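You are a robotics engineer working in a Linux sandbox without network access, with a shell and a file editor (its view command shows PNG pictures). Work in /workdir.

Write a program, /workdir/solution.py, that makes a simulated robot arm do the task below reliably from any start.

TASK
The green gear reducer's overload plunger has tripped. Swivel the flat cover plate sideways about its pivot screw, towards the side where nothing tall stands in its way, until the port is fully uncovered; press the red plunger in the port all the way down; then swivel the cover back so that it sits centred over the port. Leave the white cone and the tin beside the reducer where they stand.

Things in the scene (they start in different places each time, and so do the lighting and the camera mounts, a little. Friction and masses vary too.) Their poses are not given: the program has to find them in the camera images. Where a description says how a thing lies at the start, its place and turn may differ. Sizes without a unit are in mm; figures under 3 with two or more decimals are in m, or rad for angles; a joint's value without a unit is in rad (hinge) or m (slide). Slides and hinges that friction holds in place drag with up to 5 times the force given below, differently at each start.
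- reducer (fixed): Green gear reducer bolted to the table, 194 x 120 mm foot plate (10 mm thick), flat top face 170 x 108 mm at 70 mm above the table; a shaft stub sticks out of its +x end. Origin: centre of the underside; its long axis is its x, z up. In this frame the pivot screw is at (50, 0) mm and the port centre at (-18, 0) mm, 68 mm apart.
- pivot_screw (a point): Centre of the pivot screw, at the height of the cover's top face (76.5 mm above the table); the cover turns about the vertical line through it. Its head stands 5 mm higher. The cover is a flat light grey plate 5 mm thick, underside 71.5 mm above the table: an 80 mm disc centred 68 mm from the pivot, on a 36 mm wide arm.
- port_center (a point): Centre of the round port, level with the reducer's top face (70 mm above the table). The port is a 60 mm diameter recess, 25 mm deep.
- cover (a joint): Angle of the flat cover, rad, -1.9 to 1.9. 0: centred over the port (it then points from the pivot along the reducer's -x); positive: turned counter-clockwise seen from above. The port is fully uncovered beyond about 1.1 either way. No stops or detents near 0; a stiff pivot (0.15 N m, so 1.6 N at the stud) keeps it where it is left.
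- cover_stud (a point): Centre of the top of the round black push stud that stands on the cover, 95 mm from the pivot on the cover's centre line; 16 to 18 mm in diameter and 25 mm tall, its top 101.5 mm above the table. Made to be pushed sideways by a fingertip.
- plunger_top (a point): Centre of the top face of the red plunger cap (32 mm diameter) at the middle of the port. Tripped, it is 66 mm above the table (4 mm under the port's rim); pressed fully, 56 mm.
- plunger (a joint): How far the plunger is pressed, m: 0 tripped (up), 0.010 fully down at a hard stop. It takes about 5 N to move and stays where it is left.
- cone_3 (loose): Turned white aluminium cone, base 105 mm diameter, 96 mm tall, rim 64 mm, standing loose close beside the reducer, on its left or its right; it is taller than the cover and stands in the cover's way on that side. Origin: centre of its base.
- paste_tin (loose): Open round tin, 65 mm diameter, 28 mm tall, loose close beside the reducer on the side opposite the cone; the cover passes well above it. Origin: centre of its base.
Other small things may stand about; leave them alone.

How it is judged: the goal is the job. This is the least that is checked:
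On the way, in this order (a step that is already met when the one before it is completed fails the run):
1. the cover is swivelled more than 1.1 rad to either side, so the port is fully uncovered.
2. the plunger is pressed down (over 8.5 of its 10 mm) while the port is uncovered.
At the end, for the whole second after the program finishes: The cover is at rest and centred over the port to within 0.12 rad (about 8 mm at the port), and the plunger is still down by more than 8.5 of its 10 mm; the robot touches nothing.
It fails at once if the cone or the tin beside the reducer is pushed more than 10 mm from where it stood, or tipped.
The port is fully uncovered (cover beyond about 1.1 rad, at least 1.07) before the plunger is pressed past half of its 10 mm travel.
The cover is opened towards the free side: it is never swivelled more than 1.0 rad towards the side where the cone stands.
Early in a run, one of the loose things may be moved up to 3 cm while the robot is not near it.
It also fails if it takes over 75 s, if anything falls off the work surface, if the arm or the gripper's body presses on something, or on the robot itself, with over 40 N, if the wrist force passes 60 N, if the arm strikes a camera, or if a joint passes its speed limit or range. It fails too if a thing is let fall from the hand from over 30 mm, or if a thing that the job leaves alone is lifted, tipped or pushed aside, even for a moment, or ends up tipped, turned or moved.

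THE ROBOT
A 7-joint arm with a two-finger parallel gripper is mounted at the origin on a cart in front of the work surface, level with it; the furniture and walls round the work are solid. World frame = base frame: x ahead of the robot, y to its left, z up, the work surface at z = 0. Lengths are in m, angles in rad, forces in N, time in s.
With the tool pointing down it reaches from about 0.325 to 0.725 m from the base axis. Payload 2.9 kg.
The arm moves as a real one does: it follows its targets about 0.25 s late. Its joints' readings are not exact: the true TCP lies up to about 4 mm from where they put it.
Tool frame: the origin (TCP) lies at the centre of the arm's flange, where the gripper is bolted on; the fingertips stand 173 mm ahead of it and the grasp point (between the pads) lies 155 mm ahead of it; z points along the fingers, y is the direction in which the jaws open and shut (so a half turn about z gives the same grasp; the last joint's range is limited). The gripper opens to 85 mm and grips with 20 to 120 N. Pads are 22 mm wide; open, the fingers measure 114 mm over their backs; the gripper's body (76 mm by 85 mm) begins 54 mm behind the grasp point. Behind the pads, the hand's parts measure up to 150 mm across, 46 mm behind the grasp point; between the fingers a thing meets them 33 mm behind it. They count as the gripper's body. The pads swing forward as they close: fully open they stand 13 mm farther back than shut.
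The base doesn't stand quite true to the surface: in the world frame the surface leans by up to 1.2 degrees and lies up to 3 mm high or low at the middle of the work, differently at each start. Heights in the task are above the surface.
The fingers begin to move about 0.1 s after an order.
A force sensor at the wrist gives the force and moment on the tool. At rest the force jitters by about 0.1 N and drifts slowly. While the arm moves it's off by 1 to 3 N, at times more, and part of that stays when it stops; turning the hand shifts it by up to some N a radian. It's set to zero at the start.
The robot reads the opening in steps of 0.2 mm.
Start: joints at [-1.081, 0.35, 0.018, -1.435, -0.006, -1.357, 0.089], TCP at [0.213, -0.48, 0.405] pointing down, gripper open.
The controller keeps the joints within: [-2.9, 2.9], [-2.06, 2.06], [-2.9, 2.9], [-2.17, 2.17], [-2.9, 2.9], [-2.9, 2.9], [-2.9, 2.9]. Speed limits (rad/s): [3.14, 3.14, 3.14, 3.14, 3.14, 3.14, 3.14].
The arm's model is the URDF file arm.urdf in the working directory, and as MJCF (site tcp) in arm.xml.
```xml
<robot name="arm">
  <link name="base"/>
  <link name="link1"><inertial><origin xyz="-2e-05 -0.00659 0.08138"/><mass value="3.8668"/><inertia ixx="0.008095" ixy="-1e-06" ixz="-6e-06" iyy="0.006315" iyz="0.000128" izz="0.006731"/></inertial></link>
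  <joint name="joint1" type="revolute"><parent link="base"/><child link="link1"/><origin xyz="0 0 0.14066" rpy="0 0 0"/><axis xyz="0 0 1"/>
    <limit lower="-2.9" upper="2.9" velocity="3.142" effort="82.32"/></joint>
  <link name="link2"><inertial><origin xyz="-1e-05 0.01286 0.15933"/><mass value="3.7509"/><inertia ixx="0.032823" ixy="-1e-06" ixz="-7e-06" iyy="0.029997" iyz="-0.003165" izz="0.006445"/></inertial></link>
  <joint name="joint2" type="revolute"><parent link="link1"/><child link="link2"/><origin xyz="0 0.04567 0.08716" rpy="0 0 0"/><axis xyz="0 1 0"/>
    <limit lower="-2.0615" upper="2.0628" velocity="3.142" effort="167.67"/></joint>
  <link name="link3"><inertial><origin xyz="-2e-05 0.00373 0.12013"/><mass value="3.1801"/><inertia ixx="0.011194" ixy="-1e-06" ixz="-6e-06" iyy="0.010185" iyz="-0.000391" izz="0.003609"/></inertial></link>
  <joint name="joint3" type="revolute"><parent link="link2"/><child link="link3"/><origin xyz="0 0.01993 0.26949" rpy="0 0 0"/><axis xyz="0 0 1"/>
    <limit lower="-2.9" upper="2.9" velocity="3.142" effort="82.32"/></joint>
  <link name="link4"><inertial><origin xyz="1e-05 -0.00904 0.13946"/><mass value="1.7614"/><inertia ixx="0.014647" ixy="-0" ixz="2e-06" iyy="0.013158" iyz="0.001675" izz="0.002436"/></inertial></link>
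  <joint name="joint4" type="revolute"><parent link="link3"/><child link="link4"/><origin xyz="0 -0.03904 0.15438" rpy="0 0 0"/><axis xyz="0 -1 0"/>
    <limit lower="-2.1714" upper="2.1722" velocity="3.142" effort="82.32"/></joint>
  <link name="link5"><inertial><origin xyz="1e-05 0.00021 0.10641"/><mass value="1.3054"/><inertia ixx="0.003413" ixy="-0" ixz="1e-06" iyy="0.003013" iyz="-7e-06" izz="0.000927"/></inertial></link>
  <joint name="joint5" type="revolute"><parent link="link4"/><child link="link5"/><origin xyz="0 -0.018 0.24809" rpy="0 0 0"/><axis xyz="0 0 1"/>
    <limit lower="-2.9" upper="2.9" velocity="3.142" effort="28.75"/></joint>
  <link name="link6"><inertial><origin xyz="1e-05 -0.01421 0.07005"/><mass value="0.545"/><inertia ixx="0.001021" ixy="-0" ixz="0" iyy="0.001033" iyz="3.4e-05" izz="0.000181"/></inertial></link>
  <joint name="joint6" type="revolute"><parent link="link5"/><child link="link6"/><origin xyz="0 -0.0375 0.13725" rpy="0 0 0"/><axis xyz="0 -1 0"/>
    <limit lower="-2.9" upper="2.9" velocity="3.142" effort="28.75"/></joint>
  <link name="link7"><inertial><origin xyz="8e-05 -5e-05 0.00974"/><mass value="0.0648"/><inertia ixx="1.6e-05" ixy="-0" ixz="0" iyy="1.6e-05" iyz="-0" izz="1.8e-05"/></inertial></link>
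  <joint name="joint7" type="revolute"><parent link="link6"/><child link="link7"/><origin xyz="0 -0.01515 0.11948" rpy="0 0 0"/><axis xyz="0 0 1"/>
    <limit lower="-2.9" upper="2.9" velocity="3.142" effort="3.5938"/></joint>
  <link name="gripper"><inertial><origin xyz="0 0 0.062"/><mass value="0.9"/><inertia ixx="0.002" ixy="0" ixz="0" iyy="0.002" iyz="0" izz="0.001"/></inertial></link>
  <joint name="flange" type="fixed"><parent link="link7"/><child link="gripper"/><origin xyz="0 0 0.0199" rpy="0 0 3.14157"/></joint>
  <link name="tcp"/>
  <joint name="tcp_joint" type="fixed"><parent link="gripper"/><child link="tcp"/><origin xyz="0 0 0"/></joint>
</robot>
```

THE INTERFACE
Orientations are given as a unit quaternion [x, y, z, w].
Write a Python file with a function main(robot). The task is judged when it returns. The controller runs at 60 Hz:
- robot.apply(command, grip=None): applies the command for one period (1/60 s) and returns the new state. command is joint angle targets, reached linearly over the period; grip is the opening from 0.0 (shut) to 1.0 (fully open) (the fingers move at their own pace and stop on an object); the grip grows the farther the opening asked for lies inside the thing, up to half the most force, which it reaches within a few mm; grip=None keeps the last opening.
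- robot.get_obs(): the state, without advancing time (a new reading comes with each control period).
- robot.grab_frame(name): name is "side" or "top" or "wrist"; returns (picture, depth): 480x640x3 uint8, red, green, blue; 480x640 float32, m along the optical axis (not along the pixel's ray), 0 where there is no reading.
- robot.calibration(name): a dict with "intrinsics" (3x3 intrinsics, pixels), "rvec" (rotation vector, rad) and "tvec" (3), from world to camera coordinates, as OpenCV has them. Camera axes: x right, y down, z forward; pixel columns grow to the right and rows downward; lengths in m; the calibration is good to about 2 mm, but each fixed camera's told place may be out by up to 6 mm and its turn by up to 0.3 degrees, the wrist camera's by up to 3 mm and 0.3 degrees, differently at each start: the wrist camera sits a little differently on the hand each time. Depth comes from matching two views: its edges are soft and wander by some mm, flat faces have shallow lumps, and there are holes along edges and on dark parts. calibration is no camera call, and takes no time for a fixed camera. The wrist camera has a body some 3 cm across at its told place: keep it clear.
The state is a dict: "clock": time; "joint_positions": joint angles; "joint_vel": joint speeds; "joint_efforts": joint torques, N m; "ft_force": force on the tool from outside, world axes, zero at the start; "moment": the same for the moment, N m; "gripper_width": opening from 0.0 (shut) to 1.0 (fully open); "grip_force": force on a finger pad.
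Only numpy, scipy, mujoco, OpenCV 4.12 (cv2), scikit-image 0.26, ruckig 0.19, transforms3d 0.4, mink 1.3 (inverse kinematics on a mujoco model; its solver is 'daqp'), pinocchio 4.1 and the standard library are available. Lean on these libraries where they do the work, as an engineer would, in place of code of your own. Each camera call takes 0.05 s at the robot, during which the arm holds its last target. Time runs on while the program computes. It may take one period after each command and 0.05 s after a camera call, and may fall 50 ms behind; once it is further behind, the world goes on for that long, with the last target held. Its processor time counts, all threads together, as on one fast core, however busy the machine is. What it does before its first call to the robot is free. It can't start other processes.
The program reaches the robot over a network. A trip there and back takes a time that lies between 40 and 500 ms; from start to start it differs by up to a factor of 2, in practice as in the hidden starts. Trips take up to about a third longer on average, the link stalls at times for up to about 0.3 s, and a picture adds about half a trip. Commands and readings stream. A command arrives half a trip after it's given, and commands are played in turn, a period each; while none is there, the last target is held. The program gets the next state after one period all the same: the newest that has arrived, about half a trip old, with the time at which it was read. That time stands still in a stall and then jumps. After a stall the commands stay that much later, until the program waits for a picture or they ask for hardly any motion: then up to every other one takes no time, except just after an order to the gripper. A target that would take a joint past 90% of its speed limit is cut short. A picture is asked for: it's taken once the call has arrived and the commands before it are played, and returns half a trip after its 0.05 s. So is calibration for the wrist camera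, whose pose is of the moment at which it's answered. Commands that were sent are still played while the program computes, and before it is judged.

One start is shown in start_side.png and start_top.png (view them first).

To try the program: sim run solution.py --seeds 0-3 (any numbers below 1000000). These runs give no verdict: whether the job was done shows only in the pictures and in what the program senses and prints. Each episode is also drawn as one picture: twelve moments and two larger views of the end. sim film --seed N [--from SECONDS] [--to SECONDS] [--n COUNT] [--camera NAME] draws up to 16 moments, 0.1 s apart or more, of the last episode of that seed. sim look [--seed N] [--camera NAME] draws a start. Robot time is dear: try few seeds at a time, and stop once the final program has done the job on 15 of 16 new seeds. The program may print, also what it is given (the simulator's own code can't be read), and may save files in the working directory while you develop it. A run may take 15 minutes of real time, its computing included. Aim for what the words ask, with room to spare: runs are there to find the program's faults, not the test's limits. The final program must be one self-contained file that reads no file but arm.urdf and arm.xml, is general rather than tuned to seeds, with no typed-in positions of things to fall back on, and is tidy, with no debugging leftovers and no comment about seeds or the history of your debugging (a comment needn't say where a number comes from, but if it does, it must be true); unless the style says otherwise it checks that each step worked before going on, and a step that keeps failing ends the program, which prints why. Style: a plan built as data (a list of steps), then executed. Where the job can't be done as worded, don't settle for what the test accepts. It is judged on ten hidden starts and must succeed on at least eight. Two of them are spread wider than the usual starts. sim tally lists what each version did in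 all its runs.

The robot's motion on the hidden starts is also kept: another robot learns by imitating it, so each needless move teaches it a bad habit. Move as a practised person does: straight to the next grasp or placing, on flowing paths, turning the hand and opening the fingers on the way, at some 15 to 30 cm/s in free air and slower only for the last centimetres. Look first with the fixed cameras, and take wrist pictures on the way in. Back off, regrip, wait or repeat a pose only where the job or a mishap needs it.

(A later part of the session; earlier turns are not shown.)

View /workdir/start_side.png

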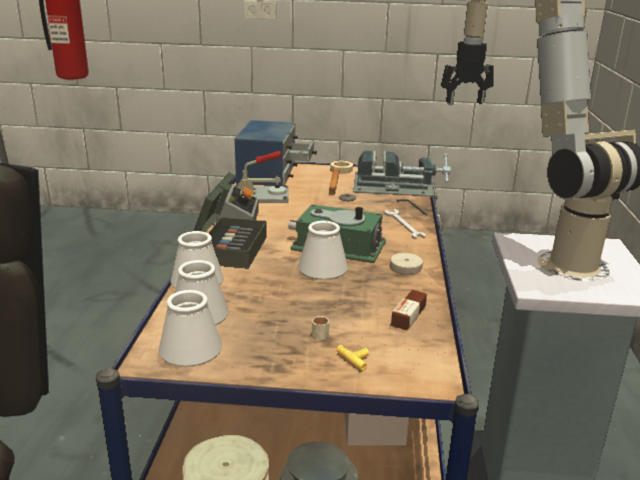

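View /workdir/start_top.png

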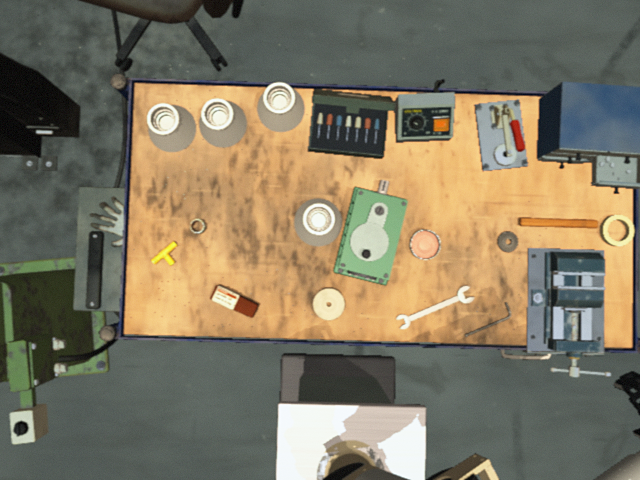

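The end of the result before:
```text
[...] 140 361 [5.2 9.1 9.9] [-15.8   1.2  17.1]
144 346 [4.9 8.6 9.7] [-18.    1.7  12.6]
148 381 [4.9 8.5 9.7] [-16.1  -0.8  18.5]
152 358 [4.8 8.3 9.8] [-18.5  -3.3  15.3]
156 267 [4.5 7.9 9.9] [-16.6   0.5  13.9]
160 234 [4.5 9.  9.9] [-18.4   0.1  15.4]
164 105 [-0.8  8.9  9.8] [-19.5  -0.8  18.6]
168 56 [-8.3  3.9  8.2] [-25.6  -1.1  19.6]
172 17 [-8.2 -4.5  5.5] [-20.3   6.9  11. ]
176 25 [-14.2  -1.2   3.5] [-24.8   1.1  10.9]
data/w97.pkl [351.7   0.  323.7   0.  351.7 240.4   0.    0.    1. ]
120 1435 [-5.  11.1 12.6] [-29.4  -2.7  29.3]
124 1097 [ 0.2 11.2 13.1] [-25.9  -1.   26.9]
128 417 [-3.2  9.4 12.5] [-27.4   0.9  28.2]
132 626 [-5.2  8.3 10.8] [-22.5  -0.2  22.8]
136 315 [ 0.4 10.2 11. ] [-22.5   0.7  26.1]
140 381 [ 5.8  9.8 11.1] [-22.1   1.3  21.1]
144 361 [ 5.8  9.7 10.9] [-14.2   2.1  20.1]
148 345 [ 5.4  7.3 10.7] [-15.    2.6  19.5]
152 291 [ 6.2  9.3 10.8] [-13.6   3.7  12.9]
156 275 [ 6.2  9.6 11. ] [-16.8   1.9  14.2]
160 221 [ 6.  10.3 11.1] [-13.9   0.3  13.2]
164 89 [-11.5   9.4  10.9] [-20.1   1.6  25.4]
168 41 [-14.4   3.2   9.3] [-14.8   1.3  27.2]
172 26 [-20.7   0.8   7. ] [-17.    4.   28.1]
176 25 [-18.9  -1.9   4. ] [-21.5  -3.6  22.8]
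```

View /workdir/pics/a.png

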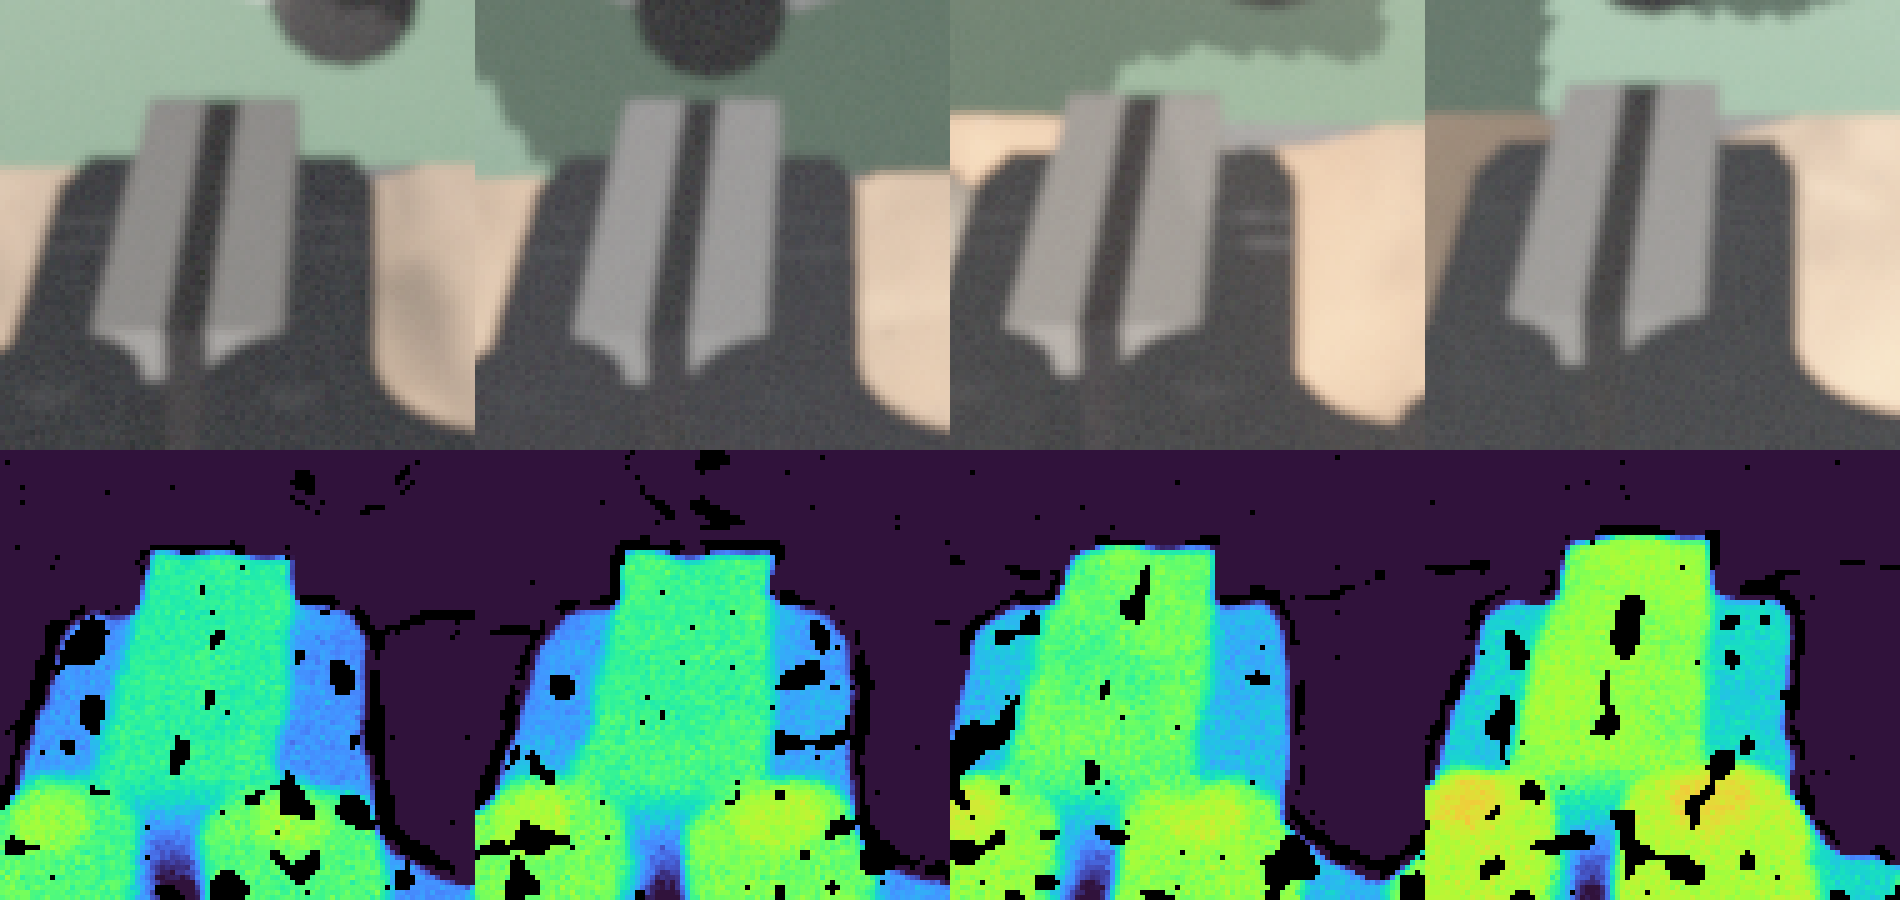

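```bash
cd /workdir; cat > solution.py <<'E'
"""Reset the reducer's overload plunger: swivel the cover aside, press, swivel it back.

The shut fingers are the only tool: their backs push the cover's stud, their tips
press the plunger. PLAN, at the end of the file, lists the steps and their checks.

A hand pose is (x, y, z, yaw) of the fingertips, with the fingers pointing down.
Unless a name says otherwise it is given in the reducer's frame.
"""
from dataclasses import dataclass
from typing import Callable, Optional

import cv2
import mink
import mujoco
import numpy as np
from scipy import ndimage
from scipy.optimize import least_squares
from scipy.spatial.transform import Rotation

DT = 1 / 60

# The reducer, in its own frame (m).
FACE_HALF = np.array([0.085, 0.054])
FACE_Z = 0.070
PIVOT = np.array([0.050, 0.0])
PORT = np.array([-0.018, 0.0])
PORT_RADIUS = 0.030
COVER_Z = 0.0765
DISC_REACH, DISC_RADIUS, ARM_HALF_WIDTH = 0.068, 0.040, 0.018
STUD_REACH, STUD_RADIUS, STUD_Z = 0.095, 0.0085, 0.1015
PLUNGER_UP_Z, PLUNGER_DOWN_Z = 0.066, 0.056

# The shut hand, in the tool frame (m).
TIP_AHEAD = 0.173
PAD_HALF_WIDTH = 0.011
FINGER_BACK = 0.0135

# The cover's angles (rad).
OPEN_ANGLE = 1.32
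OPEN_ENOUGH = 1.18
CENTRED_WITHIN = 0.05

# Fingertip heights and gaps (m), speeds (m/s).
LOOK_Z = 0.145
CROSS_Z = STUD_Z + 0.022
PUSH_Z = COVER_Z + 0.006
STUD_GAP = 0.010
FAST, BRISK, PUSH, SLOW = 0.28, 0.18, 0.12, 0.05


class StepFailed(Exception):
    """A step did not have the effect it should; the message says why."""


def rot_z(angle):
    return Rotation.from_euler("z", angle).as_matrix()


@dataclass
class Frame:
    """A rigid transform from local to parent coordinates."""
    rotation: np.ndarray
    origin: np.ndarray

    def to_parent(self, points):
        return points @ self.rotation.T + self.origin

    def to_local(self, points):
        return (points - self.origin) @ self.rotation

    def inverse(self):
        return Frame(self.rotation.T, -self.origin @ self.rotation)

    def __matmul__(self, other):
        return Frame(self.rotation @ other.rotation, self.to_parent(other.origin))


def camera_frame(calibration):
    rotation = Rotation.from_rotvec(np.ravel(calibration["rvec"])).as_matrix()
    return Frame(rotation, np.ravel(calibration["tvec"])).inverse()


# ---------------------------------------------------------------- seeing

class View:
    """One picture with depth, and the camera's frame in the world."""

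    def __init__(self, picture, depth, intrinsics, camera):
        self.camera = camera
        self.valid = depth > 0
        rows, columns = np.indices(depth.shape, dtype=np.float32)
        self.rays = np.dstack([(columns - float(intrinsics[0, 2])) / float(intrinsics[0, 0]),
                               (rows - float(intrinsics[1, 2])) / float(intrinsics[1, 1]),
                               np.ones_like(rows)])
        self.cloud = self.rays * depth[..., None]
        red, green, blue = cv2.split(picture.astype(np.float32))
        self.green = green - np.maximum(red, blue) > 0.07 * (green + 10)
        self.red = red - np.maximum(green, blue) > 0.35 * (red + 10)

    def points(self, frame=None):
        """Every pixel's point in `frame` (by default in the world)."""
        camera = frame.inverse() @ self.camera if frame else self.camera
        return cv2.transform(self.cloud, np.c_[camera.rotation, camera.origin])

    def on_level(self, mask, frame, height):
        """The (x, y) in `frame` where the rays of the masked pixels reach `height`."""
        camera = frame.inverse() @ self.camera
        rays = self.rays[mask] @ camera.rotation.T
        return camera.origin[:2] + rays[:, :2] * ((height - camera.origin[2]) / rays[:, 2:])


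def find_reducer(view):
    """The reducer's rough frame, from the green rectangle in the overhead view."""
    points = view.points()
    green = view.green & view.valid & (np.abs(points[..., 2] - FACE_Z) < 0.03)
    labels, _ = ndimage.label(ndimage.binary_dilation(green, iterations=2))
    candidates = []
    for label in np.flatnonzero(np.bincount(labels[green], minlength=1) > 300):
        face = points[green & (labels == label)]
        height = np.median(face[:, 2])
        face = face[np.abs(face[:, 2] - height) < 0.010]
        centre, size, degrees = cv2.minAreaRect(np.ascontiguousarray(face[:, :2]))
        misfit = np.abs(np.sort(size)[::-1] - 2 * FACE_HALF).max()
        yaw = np.radians(degrees + (90 if size[0] < size[1] else 0))
        candidates.append((misfit, Frame(rot_z(yaw), np.r_[centre, height - FACE_Z]), face))
    if not candidates or min(c[0] for c in candidates) > 0.025:
        raise StepFailed("no green face of the reducer's size is in the overhead view")
    _, frame, face = min(candidates, key=lambda c: c[0])
    # The cover's disc hides more green at the port end than its arm does at the pivot end.
    x = frame.to_local(face)[:, 0]
    if np.sum(np.abs(x - 0.035) < 0.015) < np.sum(np.abs(x + 0.035) < 0.015):
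        frame = frame @ Frame(rot_z(np.pi), np.zeros(3))
    return frame


def find_free_side(view, frame):
    """The sign of the cover angle that leads away from whatever stands tall beside it."""
    points = view.points(frame)[view.valid]
    tall = points[(points[:, 2] > FACE_Z - 0.005) & (points[:, 2] < LOOK_Z - 0.02)]
    room = {}
    for side in (1, -1):
        beside = tall[(-side * tall[:, 1] > FACE_HALF[1] + 0.015) & (tall[:, 0] < FACE_HALF[0])]
        distances = np.sort(np.linalg.norm(beside[:, :2] - PIVOT, axis=1))
        room[side] = distances[20] if len(distances) > 20 else np.inf
    side = max(room, key=room.get)
    if room[side] < DISC_REACH + DISC_RADIUS + 0.005:
        raise StepFailed("something tall stands in the cover's way on both sides")
    if np.isinf(room[-side]):
        raise StepFailed("the cone is not to be seen beside the reducer")
    return side


def level_with_face(view, frame):
    """`frame`, raised and tilted so that the green top face lies at its proper height."""
    points = view.points(frame)[view.green & view.valid][::5]
    points = points[np.all(np.abs(points[:, :2]) < FACE_HALF + 0.02, axis=1)]
    points = points[np.abs(points[:, 2] - FACE_Z) < 0.025]
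    if len(points) < 500:
        raise StepFailed("the wrist camera does not see the reducer's top face")
    design = np.c_[points[:, :2], np.ones(len(points))]
    plane = np.array([0, 0, np.median(points[:, 2])])
    for band in (0.006, 0.003, 0.0015):
        near = np.abs(design @ plane - points[:, 2]) < band
        plane = np.linalg.lstsq(design[near], points[near, 2], rcond=None)[0]
    tilt = Rotation.from_rotvec([plane[1], -plane[0], 0]).as_matrix()
    return frame @ Frame(tilt, np.array([0, 0, plane[2]]) - FACE_Z * tilt[:, 2])


def distance_to_face_edge(xy):
    """Signed distance to the outline of the top face and of the port; negative on the face."""
    rim = PORT_RADIUS - np.linalg.norm(xy - PORT, axis=1)
    return np.maximum(np.max(np.abs(xy) - FACE_HALF, axis=1), rim)


def distance_to_cover_edge(xy, angle):
    """Signed distance to the cover's outline; negative on the cover."""
    x, y = ((xy - PIVOT) @ rot_z(angle)[:2, :2]).T
    arm = np.hypot(x - np.clip(x, -DISC_REACH, 0), y) - ARM_HALF_WIDTH
    return np.minimum(arm, np.hypot(x + DISC_REACH, y) - DISC_RADIUS)


def fit_reducer(view, guess):
    """The reducer's frame and the cover's angle, fitted to the green's edges in a wrist view."""
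    frame = level_with_face(view, guess)
    points = view.points(frame)
    height = np.where(view.valid, points[..., 2], -1)
    at_face = cv2.dilate((np.abs(height - FACE_Z) < 0.002).astype(np.uint8), np.ones((7, 7)))
    face = cv2.medianBlur(view.green.astype(np.uint8) & at_face, 3)
    edge = cv2.morphologyEx(face, cv2.MORPH_GRADIENT, cv2.getStructuringElement(cv2.MORPH_CROSS, (3, 3))) > 0
    at_face_level = view.on_level(edge, frame, FACE_Z)[::3]
    at_cover_level = view.on_level(edge, frame, COVER_Z)[::3]

    cover = points[np.abs(height - COVER_Z) < 0.002][:, :2] - PIVOT
    cover = cover[np.abs(np.linalg.norm(cover, axis=1) - DISC_REACH) < DISC_RADIUS / 2]
    if len(cover) < 500:
        raise StepFailed("the wrist camera does not see the cover")
    first_angle = np.median(np.arctan2(-cover[:, 1], -cover[:, 0]))

    def distances(state):
        turn = rot_z(state[2])[:2, :2]
        return (distance_to_face_edge((at_face_level - state[:2]) @ turn),
                distance_to_cover_edge((at_cover_level - state[:2]) @ turn, state[3]))

    state = np.array([0, 0, 0, first_angle])
    for scale in (0.006, 0.0007):
        state = least_squares(lambda s: np.minimum(*distances(s)), state, loss="cauchy", f_scale=scale,
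                              x_scale=[1, 1, 10, 10], xtol=1e-4, ftol=1e-4, max_nfev=25).x
    face_hits, cover_hits = (np.sum(np.abs(d) < 0.001) for d in distances(state))
    if face_hits < 150 or cover_hits < 60:
        raise StepFailed("the edges in the wrist view do not match the reducer and its cover")
    return frame @ Frame(rot_z(state[2]), np.r_[state[:2], 0]), state[3]


def find_plunger_height(view, frame):
    points = view.points(frame)[view.red & view.valid]
    cap = points[np.linalg.norm(points[:, :2] - PORT, axis=1) < 0.012]
    if len(cap) < 100:
        raise StepFailed("the red plunger is not to be seen in the port")
    return float(np.median(cap[:, 2]))


def find_mount_error(view, tool):
    """How far, across the tool's axis, the wrist camera sees the shut pads off their place."""
    points = view.points(tool)[view.valid]
    fingers = points[np.all(np.abs(points - [PAD_HALF_WIDTH, 0, 0.152]) < [0.010, 0.020, 0.008], axis=1)]
    if len(fingers) < 300:
        raise StepFailed("the wrist camera does not see the shut fingers")
    pads = fingers[fingers[:, 0] > np.percentile(fingers[:, 0], 80) - 0.0015]
    return np.array([np.median(pads[:, 0]) - PAD_HALF_WIDTH, np.percentile(pads[:, 1], [10, 90]).mean(), 0])
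E
cat > dev/d.py <<'E'
import sys;sys.path.insert(0,'.')
import pickle,glob,time
from solution import *
np.set_printoptions(precision=4,suppress=True,linewidth=220)
m=mujoco.MjModel.from_xml_path('arm.xml');D=mujoco.MjData(m)
def V(d,n):return View(*d[n],d[n+'_cal']['intrinsics'],camera_frame(d[n+'_cal']))
for f in sorted(glob.glob('data/[pw]*')):
    d=pickle.load(open(f,'rb'));t=time.process_time();v=V(d,'top');F=find_reducer(v);s=find_free_side(v,F)
    print(f,F.origin,Rotation.from_matrix(F.rotation).as_rotvec(),s,round(time.process_time()-t,3))
    if 'log' in d:
        D.qpos[:]=d['obs']['joint_positions'];mujoco.mj_kinematics(m,D)
        t=time.process_time();v=V(d,'wrist');G,a=fit_reducer(v,F)
        print('     ',G.origin,Rotation.from_matrix(G.rotation).as_rotvec(),a,find_free_side(v,G),find_mount_error(v,Frame(D.site_xmat[0].reshape(3,3),D.site_xpos[0])),round(time.process_time()-t,3))
        P=v.points(G);xy=v.on_level(v.green&(abs(P[...,2]-.07)<.02),G,.07);print('      extent',np.percentile(xy,[.1,99.9],axis=0).ravel())
        S=P[v.valid&(abs(P[...,2]-.1015)<.002)&(abs(P[...,1])<.03)];c=np.median(S,0);print('      stud',c,PIVOT-.095*np.array([np.cos(a),np.sin(a)]))
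E
OMP_NUM_THREADS=1 OPENBLAS_NUM_THREADS=1 python dev/d.py
```

```text
data/p0_97.pkl [ 0.5419  0.015  -0.0031] [0.     0.     0.3994] -1 0.018
data/p1_161.pkl [0.5448 0.0817 0.0044] [ 0.      0.     -0.2237] -1 0.015
data/p2_372.pkl [ 0.4703  0.1865 -0.0015] [0.     0.     0.3316] -1 0.014
data/p3_361.pkl [ 0.5031 -0.0404 -0.0017] [ 0.      0.     -0.2016] 1 0.015
data/p4_463.pkl [0.5687 0.0545 0.0027] [ 0.      0.     -0.3445] -1 0.013
data/p5_767.pkl [0.5355 0.0077 0.0026] [0.     0.     0.6238] 1 0.013
data/p6_870.pkl [ 0.4935  0.0858 -0.0071] [0.     0.     0.0565] 1 0.015
data/p7_573.pkl [0.5752 0.1811 0.005 ] [0.     0.     0.2822] -1 0.014
data/w161.pkl [0.5448 0.0817 0.0044] [ 0.      0.     -0.2237] -1 0.014
      [0.5415 0.0851 0.0013] [ 0.0156 -0.0083 -0.2179] 0.07968166444453052 -1 [-0.0029  0.0008  0.    ] 0.055
      extent [-0.0842 -0.0535  0.0848  0.0538]
      stud [-0.0447 -0.0083  0.1012] [-0.0447 -0.0076]
data/w361.pkl [ 0.5031 -0.0404 -0.0017] [ 0.      0.     -0.2016] 1 0.013
      [ 0.5006 -0.0377  0.0043] [ 0.0179 -0.0056 -0.2086] -0.030736269978310315 1 [-0.0025  0.001   0.    ] 0.042
      extent [-0.084  -0.0536  0.085   0.0537]
      stud [-0.0438  0.0013  0.1013] [-0.045   0.0029]
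data/w372.pkl [ 0.4703  0.1865 -0.0015] [0.     0.     0.3316] -1 0.014
      [0.4743 0.1856 0.0041] [0.0061 0.011  0.336 ] 0.1688602292935652 -1 [-0.0017 -0.0018  0.    ] 0.043
      extent [-0.0835 -0.0533  0.0848  0.0532]
      stud [-0.0428 -0.0045  0.1012] [-0.0436 -0.016 ]
data/w97.pkl [ 0.5419  0.015  -0.0031] [0.     0.     0.3994] -1 0.014
      [0.5443 0.0223 0.0018] [ 0.0039 -0.0267  0.4066] -0.0016801647781336387 -1 [-0.0005  0.0006  0.    ] 0.041
      extent [-0.0841 -0.0533  0.0849  0.0534]
      stud [-0.0438 -0.002   0.1012] [-0.045   0.0002]
```

```bash
cd /workdir; cat > dev/e.py <<'E'
import sys;sys.path.insert(0,'.')
import pickle,glob,time
from solution import *
def V(d,n):return View(*d[n],d[n+'_cal']['intrinsics'],camera_frame(d[n+'_cal']))
T=[]
for f in sorted(glob.glob('data/w*')):
    d=pickle.load(open(f,'rb'));F=find_reducer(V(d,'top'));v=V(d,'wrist');G,a=fit_reducer(v,F)
    im=d['wrist'][0][...,::-1].copy();al=np.ones((480,640),bool)
    im[(abs(distance_to_face_edge(v.on_level(al,G,FACE_Z)))<.0003).reshape(480,640)]=(255,0,0)
    im[(abs(distance_to_cover_edge(v.on_level(al,G,COVER_Z),a))<.0003).reshape(480,640)]=(0,0,255)
    r,g,b=cv2.split(d['wrist'][0].astype('f4'));c=(g-np.maximum(r,b))/(g+10)
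    c=cv2.applyColorMap(np.clip(c/.3*255,0,255).astype('u1'),cv2.COLORMAP_TURBO)
    T.append(cv2.resize(np.vstack([im[:340,170:450],c[:340,170:450]]),None,fx=1.6,fy=1.6))
cv2.imwrite('pics/a.png',np.hstack(T))
E
python dev/e.py
```

View /workdir/pics/a.png

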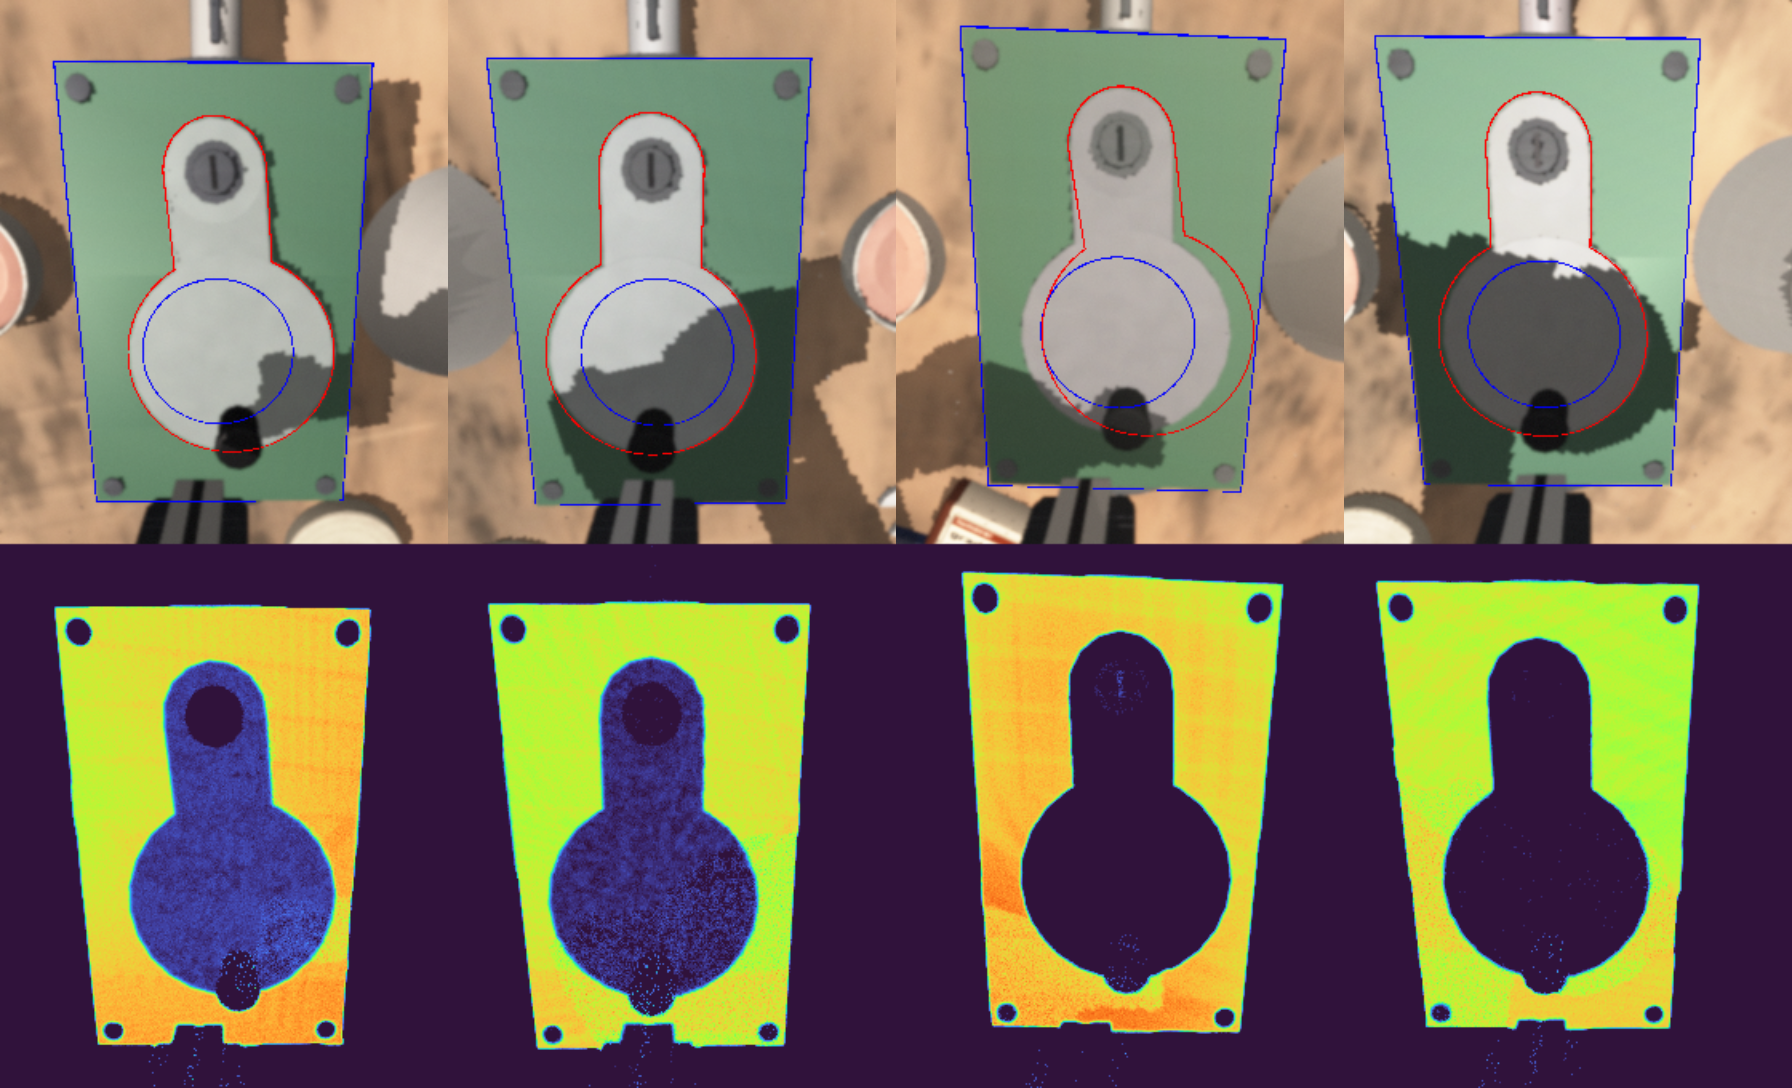

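```bash
cd /workdir; python - <<'E'
s=open('solution.py').read()
s=s.replace("""        self.green = green - np.maximum(red, blue) > 0.07 * (green + 10)
""","""        self.greenness = (green - np.maximum(red, blue)) / (green + 10)
        self.green = self.greenness > 0.07
""")
s=s.replace("""    at_face = cv2.dilate((np.abs(height - FACE_Z) < 0.002).astype(np.uint8), np.ones((7, 7)))
    face = cv2.medianBlur(view.green.astype(np.uint8) & at_face, 3)
""","""    at_face = np.abs(height - FACE_Z) < 0.002
    green = view.greenness > 0.5 * np.median(view.greenness[at_face & view.green])
    face = cv2.medianBlur(cv2.dilate(at_face.astype(np.uint8), np.ones((7, 7))) & green, 3)
""")
s=s.replace("""                distance_to_cover_edge((at_cover_level""","""                -distance_to_cover_edge((at_cover_level""").replace("np.minimum(*distances(s))","np.maximum(*distances(s))")
s+='''

# ---------------------------------------------------------------- moving

class Arm:
    """Streams fingertip poses to the robot and keeps its newest state."""

    def __init__(self, robot):
        self.robot = robot
        self.model = mujoco.MjModel.from_xml_path("arm.xml")
        self.data = mujoco.MjData(self.model)
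        self.configuration = mink.Configuration(self.model)
        self.reach = mink.FrameTask("tcp", "site", position_cost=1.0, orientation_cost=0.5, lm_damping=1e-3)
        self.posture = mink.PostureTask(self.model, cost=1e-3)
        self.limits = [mink.ConfigurationLimit(self.model, min_distance_from_limits=0.02),
                       mink.VelocityLimit(self.model, {f"joint{i}": 2.0 for i in range(1, 8)})]
        self.state = robot.get_obs()
        self.configuration.update(np.array(self.state["joint_positions"]))
        self.posture.set_target_from_configuration(self.configuration)

    def tool(self, joints):
        self.data.qpos[:] = joints
        mujoco.mj_kinematics(self.model, self.data)
        site = self.data.site("tcp")
        return Frame(site.xmat.reshape(3, 3).copy(), site.xpos.copy())

    def pose(self, joints, frame):
        tool = frame.inverse() @ self.tool(joints)
        return np.r_[tool.to_parent(np.array([0, 0, TIP_AHEAD])), np.arctan2(*tool.rotation[1::-1, 0])]

    def measured(self, frame):
        return self.pose(self.state["joint_positions"], frame)

    def commanded(self, frame):
        return self.pose(self.configuration.q, frame)

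    def command(self, pose, frame):
        """Aim the fingertips at `pose` for one period."""
        rotation = frame.rotation @ rot_z(pose[3]) @ np.diag([1.0, -1.0, -1.0])
        flange = frame.to_parent(pose[:3]) - TIP_AHEAD * rotation[:, 2]
        self.reach.set_target(mink.SE3.from_rotation_and_translation(mink.SO3.from_matrix(rotation), flange))
        velocity = mink.solve_ik(self.configuration, [self.reach, self.posture], DT, "daqp",
                                 damping=1e-6, limits=self.limits)
        self.configuration.integrate_inplace(velocity, DT)
        self.state = self.robot.apply(self.configuration.q, 0.0)

    def hold(self, seconds):
        for _ in range(round(seconds / DT)):
            self.state = self.robot.apply(self.configuration.q, 0.0)

    def follow(self, route, frame, blend=0.3):
        for pose in time_route(self.commanded(frame), route, blend):
            self.command(pose, frame)


def time_route(start, route, blend):
    """One pose per period along `route`, a list of (pose, speed).

    Speed changes and corners are blended over `blend` seconds.
    """
    poses = np.array([start] + [pose for pose, _ in route], dtype=float)
    poses[:, 3] = np.unwrap(poses[:, 3])
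    steps = np.diff(poses, axis=0)
    durations = np.maximum(np.linalg.norm(steps[:, :3], axis=1) / [speed for _, speed in route],
                           np.abs(steps[:, 3]) / TURN_SPEED)
    knots = np.r_[0, np.cumsum(durations + 1e-6)]
    window = np.hanning(round(blend / DT) + 2)
    times = np.arange(1 - len(window), knots[-1] / DT + len(window)) * DT
    return np.column_stack([np.convolve(np.interp(times, knots, column), window / window.sum(), "valid")
                            for column in poses.T])


def beside_stud(angle, side, gap, height):
    """The hand square to the cover at `angle`, `gap` off the stud on the side `side` turns to."""
    offset = np.array([-STUD_REACH, -side * (STUD_RADIUS + FINGER_BACK + gap), height])
    return np.r_[np.r_[PIVOT, 0] + rot_z(angle) @ offset, angle]


def sweep(start, end):
    """The route on which the fingers' backs take the stud from one angle to another."""
    side = -np.sign(end - start)
    return [(beside_stud(angle, side, 0, PUSH_Z), SLOW if abs(end - angle) < 0.12 else PUSH)
            for angle in np.linspace(start, end, 30)]


# ---------------------------------------------------------------- the job

class Job:
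    """What is known of the scene, and the actions and checks that the plan is made of."""

    def __init__(self, robot):
        self.robot = robot
        self.arm = Arm(robot)
        self.frame = None
        self.free_side = None
        self.angle = 0.0

    def survey(self):
        wrist = self.robot.calibration("wrist")
        self.intrinsics = np.asarray(wrist["intrinsics"])
        self.mount = self.arm.tool(self.robot.get_obs()["joint_positions"]).inverse() @ camera_frame(wrist)
        top = self.robot.calibration("top")
        view = View(*self.robot.grab_frame("top"), np.asarray(top["intrinsics"]), camera_frame(top))
        self.frame = find_reducer(view)
        self.free_side = find_free_side(view, self.frame)

    def look(self):
        self.arm.hold(0.3)
        picture, depth = self.robot.grab_frame("wrist")
        tool = self.arm.tool(self.robot.get_obs()["joint_positions"])
        view = View(picture, depth, self.intrinsics, tool @ self.mount)
        error = find_mount_error(view, tool)
        view.camera = tool @ Frame(self.mount.rotation, self.mount.origin - error)
        self.frame, self.angle = fit_reducer(view, self.frame)
        print("look", round(self.arm.state["clock"], 2), "err", (error * 1e3).round(1), "o", self.frame.origin.round(4), Rotation.from_matrix(self.frame.rotation).as_rotvec().round(3), "angle", round(self.angle, 3), "hand", self.arm.measured(self.frame).round(4))
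        return view

    def approach(self):
        start = self.arm.commanded(self.frame)
        end = beside_stud(0, -self.free_side, STUD_GAP, LOOK_Z)
        ends = self.frame.to_parent(np.array([start[:3], end[:3]]))
        radius = np.linspace(*np.hypot(ends[:, 0], ends[:, 1]), 40)
        bearing = np.linspace(*np.arctan2(ends[:, 1], ends[:, 0]), 40)
        arc = np.c_[radius * np.cos(bearing), radius * np.sin(bearing), np.linspace(*ends[:, 2], 40)]
        poses = np.c_[self.frame.to_local(arc), np.linspace(start[3], end[3], 40)]
        self.arm.follow([(pose, FAST) for pose in poses[1:]], self.frame, blend=0.7)

    def open_cover(self):
        side = self.free_side
        route = [(beside_stud(self.angle, -side, STUD_GAP, CROSS_Z), BRISK),
                 (beside_stud(self.angle, -side, STUD_GAP, PUSH_Z), PUSH)]
        self.arm.follow(route + sweep(self.angle, side * OPEN_ANGLE), self.frame)

    def press(self):
        yaw = self.angle
        self.arm.follow([(np.r_[PORT, PUSH_Z, yaw], BRISK), (np.r_[PORT, PLUNGER_UP_Z + .005, yaw], SLOW)], self.frame)
        self.arm.hold(.5)
        f0 = self.arm.state["ft_force"][2]
        for z in np.arange(.071, .045, -.005 * DT):
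            self.arm.command(np.r_[PORT, z, yaw], self.frame)
            if self.arm.state["ft_force"][2] - f0 > 33:
                break
        self.arm.hold(1.0)

    def cross(self):
        side = self.free_side
        here = self.arm.commanded(self.frame)
        self.arm.follow([(np.r_[here[:2], STUD_Z, here[3]], BRISK),
                         (beside_stud(self.angle, -side, STUD_GAP, CROSS_Z), BRISK),
                         (beside_stud(self.angle, side, STUD_GAP, CROSS_Z), BRISK),
                         (beside_stud(self.angle, side, STUD_GAP, PUSH_Z), PUSH)], self.frame)

    def close_cover(self):
        side = self.free_side
        self.arm.follow(sweep(self.angle, 0), self.frame)
        self.arm.hold(.3)
        self.arm.follow([(beside_stud(0, side, STUD_GAP, PUSH_Z + .005), PUSH), (beside_stud(0, side, STUD_GAP, LOOK_Z), BRISK)], self.frame)


def main(robot):
    j = Job(robot)
    j.survey(); j.approach(); j.look(); j.open_cover(); print(find_plunger_height(j.look(), j.frame)); robot.note=j.frame; j.press(); j.cross()
    print(find_plunger_height(j.look(), j.frame)); j.close_cover(); j.look()
'''
s=s.replace("0.12, 0.05\n","0.12, 0.05\nTURN_SPEED = 1.4\n")
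open('solution.py','w').write(s)
E
python dev/d.py | grep -A3 data/w
cat > dev/rec.py <<'E'
import pickle
src=open('/workdir/solution.py').read()
import types,sys
S=types.ModuleType('S');sys.modules['S']=S;exec(compile(src,'solution.py','exec'),S.__dict__)
class Rec:
    def __init__(s,r):s.r=r;s.log=[];s.pics=[];s.cal={};s.note=None
    def apply(s,q,g=None):o=s.r.apply(q,g);s.log.append((q.copy(),o));return o
    def get_obs(s):return s.r.get_obs()
    def calibration(s,n):c=s.r.calibration(n);s.cal[n]=(c,s.r.get_obs());return c
    def grab_frame(s,n):p=s.r.grab_frame(n);s.pics.append((n,p,s.r.get_obs(),len(s.log)));return p
def main(robot):
    r=Rec(robot)
    try:S.main(r)
    finally:
        k=int(r.pics[0][1][0].sum())%1000;print('rec',k)
        n=r.note and (r.note.rotation,r.note.origin)
        pickle.dump(dict(log=r.log,pics=r.pics,cal=r.cal,note=n),open('/workdir/data/r%d.pkl'%k,'wb'))
E
sim run dev/rec.py --seeds 0-2
```

```text
data/w161.pkl [0.5448 0.0817 0.0044] [ 0.      0.     -0.2237] -1 0.013
      [0.5415 0.0851 0.0013] [ 0.0156 -0.0083 -0.2176] 0.08504004766012123 -1 [-0.0029  0.0008  0.    ] 0.043
      extent [-0.0842 -0.0535  0.0848  0.0538]
      stud [-0.0447 -0.0083  0.1012] [-0.0447 -0.0081]
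data/w361.pkl [ 0.5031 -0.0404 -0.0017] [ 0.      0.     -0.2016] 1 0.013
      [ 0.5004 -0.0377  0.0043] [ 0.0179 -0.0056 -0.2097] -0.01407420203593161 1 [-0.0025  0.001   0.    ] 0.042
      extent [-0.0838 -0.0535  0.0852  0.0537]
      stud [-0.0436  0.0013  0.1013] [-0.045   0.0013]
data/w372.pkl [ 0.4703  0.1865 -0.0015] [0.     0.     0.3316] -1 0.014
      [0.4744 0.1853 0.0041] [0.0061 0.0109 0.344 ] 0.040822672782893484 -1 [-0.0017 -0.0018  0.    ] 0.038
      extent [-0.0837 -0.0533  0.0848  0.0534]
      stud [-0.0428 -0.0039  0.1012] [-0.0449 -0.0039]
data/w97.pkl [ 0.5419  0.015  -0.0031] [0.     0.     0.3994] -1 0.013
      [0.5443 0.0221 0.0018] [ 0.0039 -0.0267  0.409 ] 0.01696041068852003 -1 [-0.0005  0.0006  0.    ] 0.041
      extent [-0.0841 -0.0533  0.085   0.0534]
      stud [-0.0438 -0.0018  0.1012] [-0.045  -0.0016]
seed 0: ran (20.13 s, 0.07 s of it while the program computed)
  peaks (forces smoothed over 0.04 s; joint_speed as a share of its limit): {'wrist_N': 48.43, 'joint_speed': 0.45}
  printed:
    look 3.38 err [-2.5  1.2  0. ] o [ 0.5033 -0.0367  0.004 ] [ 0.019 -0.006 -0.206] angle -0.019 hand [-0.042   0.0282  0.14   -0.0305]
    look 5.99 err [-2.4  1.1  0. ] o [ 0.5015 -0.0389  0.0042] [ 0.013 -0.003 -0.207] angle 1.263 hand [-8.0000e-04 -8.1600e-02  7.8900e-02  1.3116e+00]
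    0.0652456060051918
    look 15.27 err [-2.4  1.   0. ] o [ 0.5021 -0.0362  0.0033] [ 0.013 -0.002 -0.208] angle 1.273 hand [ 0.0524 -0.1042  0.0877  1.2598]
    0.055996283888816833
    look 18.38 err [-2.4  1.1  0. ] o [ 0.5031 -0.0377  0.0058] [ 0.018 -0.007 -0.208] angle 0.082 hand [-0.0467 -0.0269  0.1328  0.0062]
    rec 973
seed 1: ran (20.83 s, 0.17 s of it while the program computed)
  peaks (forces smoothed over 0.04 s; joint_speed as a share of its limit): {'wrist_N': 46.98, 'joint_speed': 0.52}
  printed:
    look 3.95 err [-1.6 -1.8  0. ] o [0.4763 0.1842 0.0039] [0.006 0.011 0.34 ] angle 0.039 hand [-0.0506 -0.0314  0.1405 -0.0157]
    look 6.69 err [-1.7 -1.9  0. ] o [0.4768 0.185  0.0032] [0.008 0.009 0.332] angle -1.247 hand [-0.0014  0.0812  0.081  -1.2803]
    0.06544657051563263
    look 16.0 err [-1.6 -1.9  0. ] o [0.4778 0.1852 0.0019] [0.01  0.009 0.339] angle -1.261 hand [ 0.0507  0.1     0.0895 -1.2526]
    0.05610453337430954
    look 19.18 err [-1.5 -2.   0. ] o [0.4764 0.1848 0.005 ] [0.007 0.011 0.339] angle -0.091 hand [-0.0444  0.0288  0.1356 -0.0026]
    rec 170
seed 2: ran (20.58 s, 0.22 s of it while the program computed)
  peaks (forces smoothed over 0.04 s; joint_speed as a share of its limit): {'wrist_N': 47.04, 'joint_speed': 0.43}
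  printed:
    look 3.73 err [-3.   0.3  0. ] o [0.5445 0.0854 0.0013] [ 0.016 -0.009 -0.213] angle 0.082 hand [-0.0399 -0.0343  0.1508  0.022 ]
    look 6.47 err [-2.9  0.4  0. ] o [0.5439 0.0865 0.0008] [ 0.02  -0.007 -0.227] angle -1.235 hand [-0.0041  0.0801  0.0793 -1.2607]
    0.06555033475160599
    look 15.63 err [-3.   0.5  0. ] o [0.5445 0.0856 0.    ] [ 0.02  -0.008 -0.212] angle -1.272 hand [ 0.0497  0.1009  0.0869 -1.2488]
    0.05591728538274765
    look 18.82 err [-2.9  0.5  0. ] o [0.5445 0.0845 0.0029] [ 0.017 -0.009 -0.219] angle -0.057 hand [-0.0444  0.0292  0.1377  0.0037]
    rec 501
seed 0 drawn, picture: /workdir/pics/film_15_0.png
seed 1 drawn, picture: /workdir/pics/film_15_1.png
seed 2 drawn, picture: /workdir/pics/film_15_2.png
3 run
```

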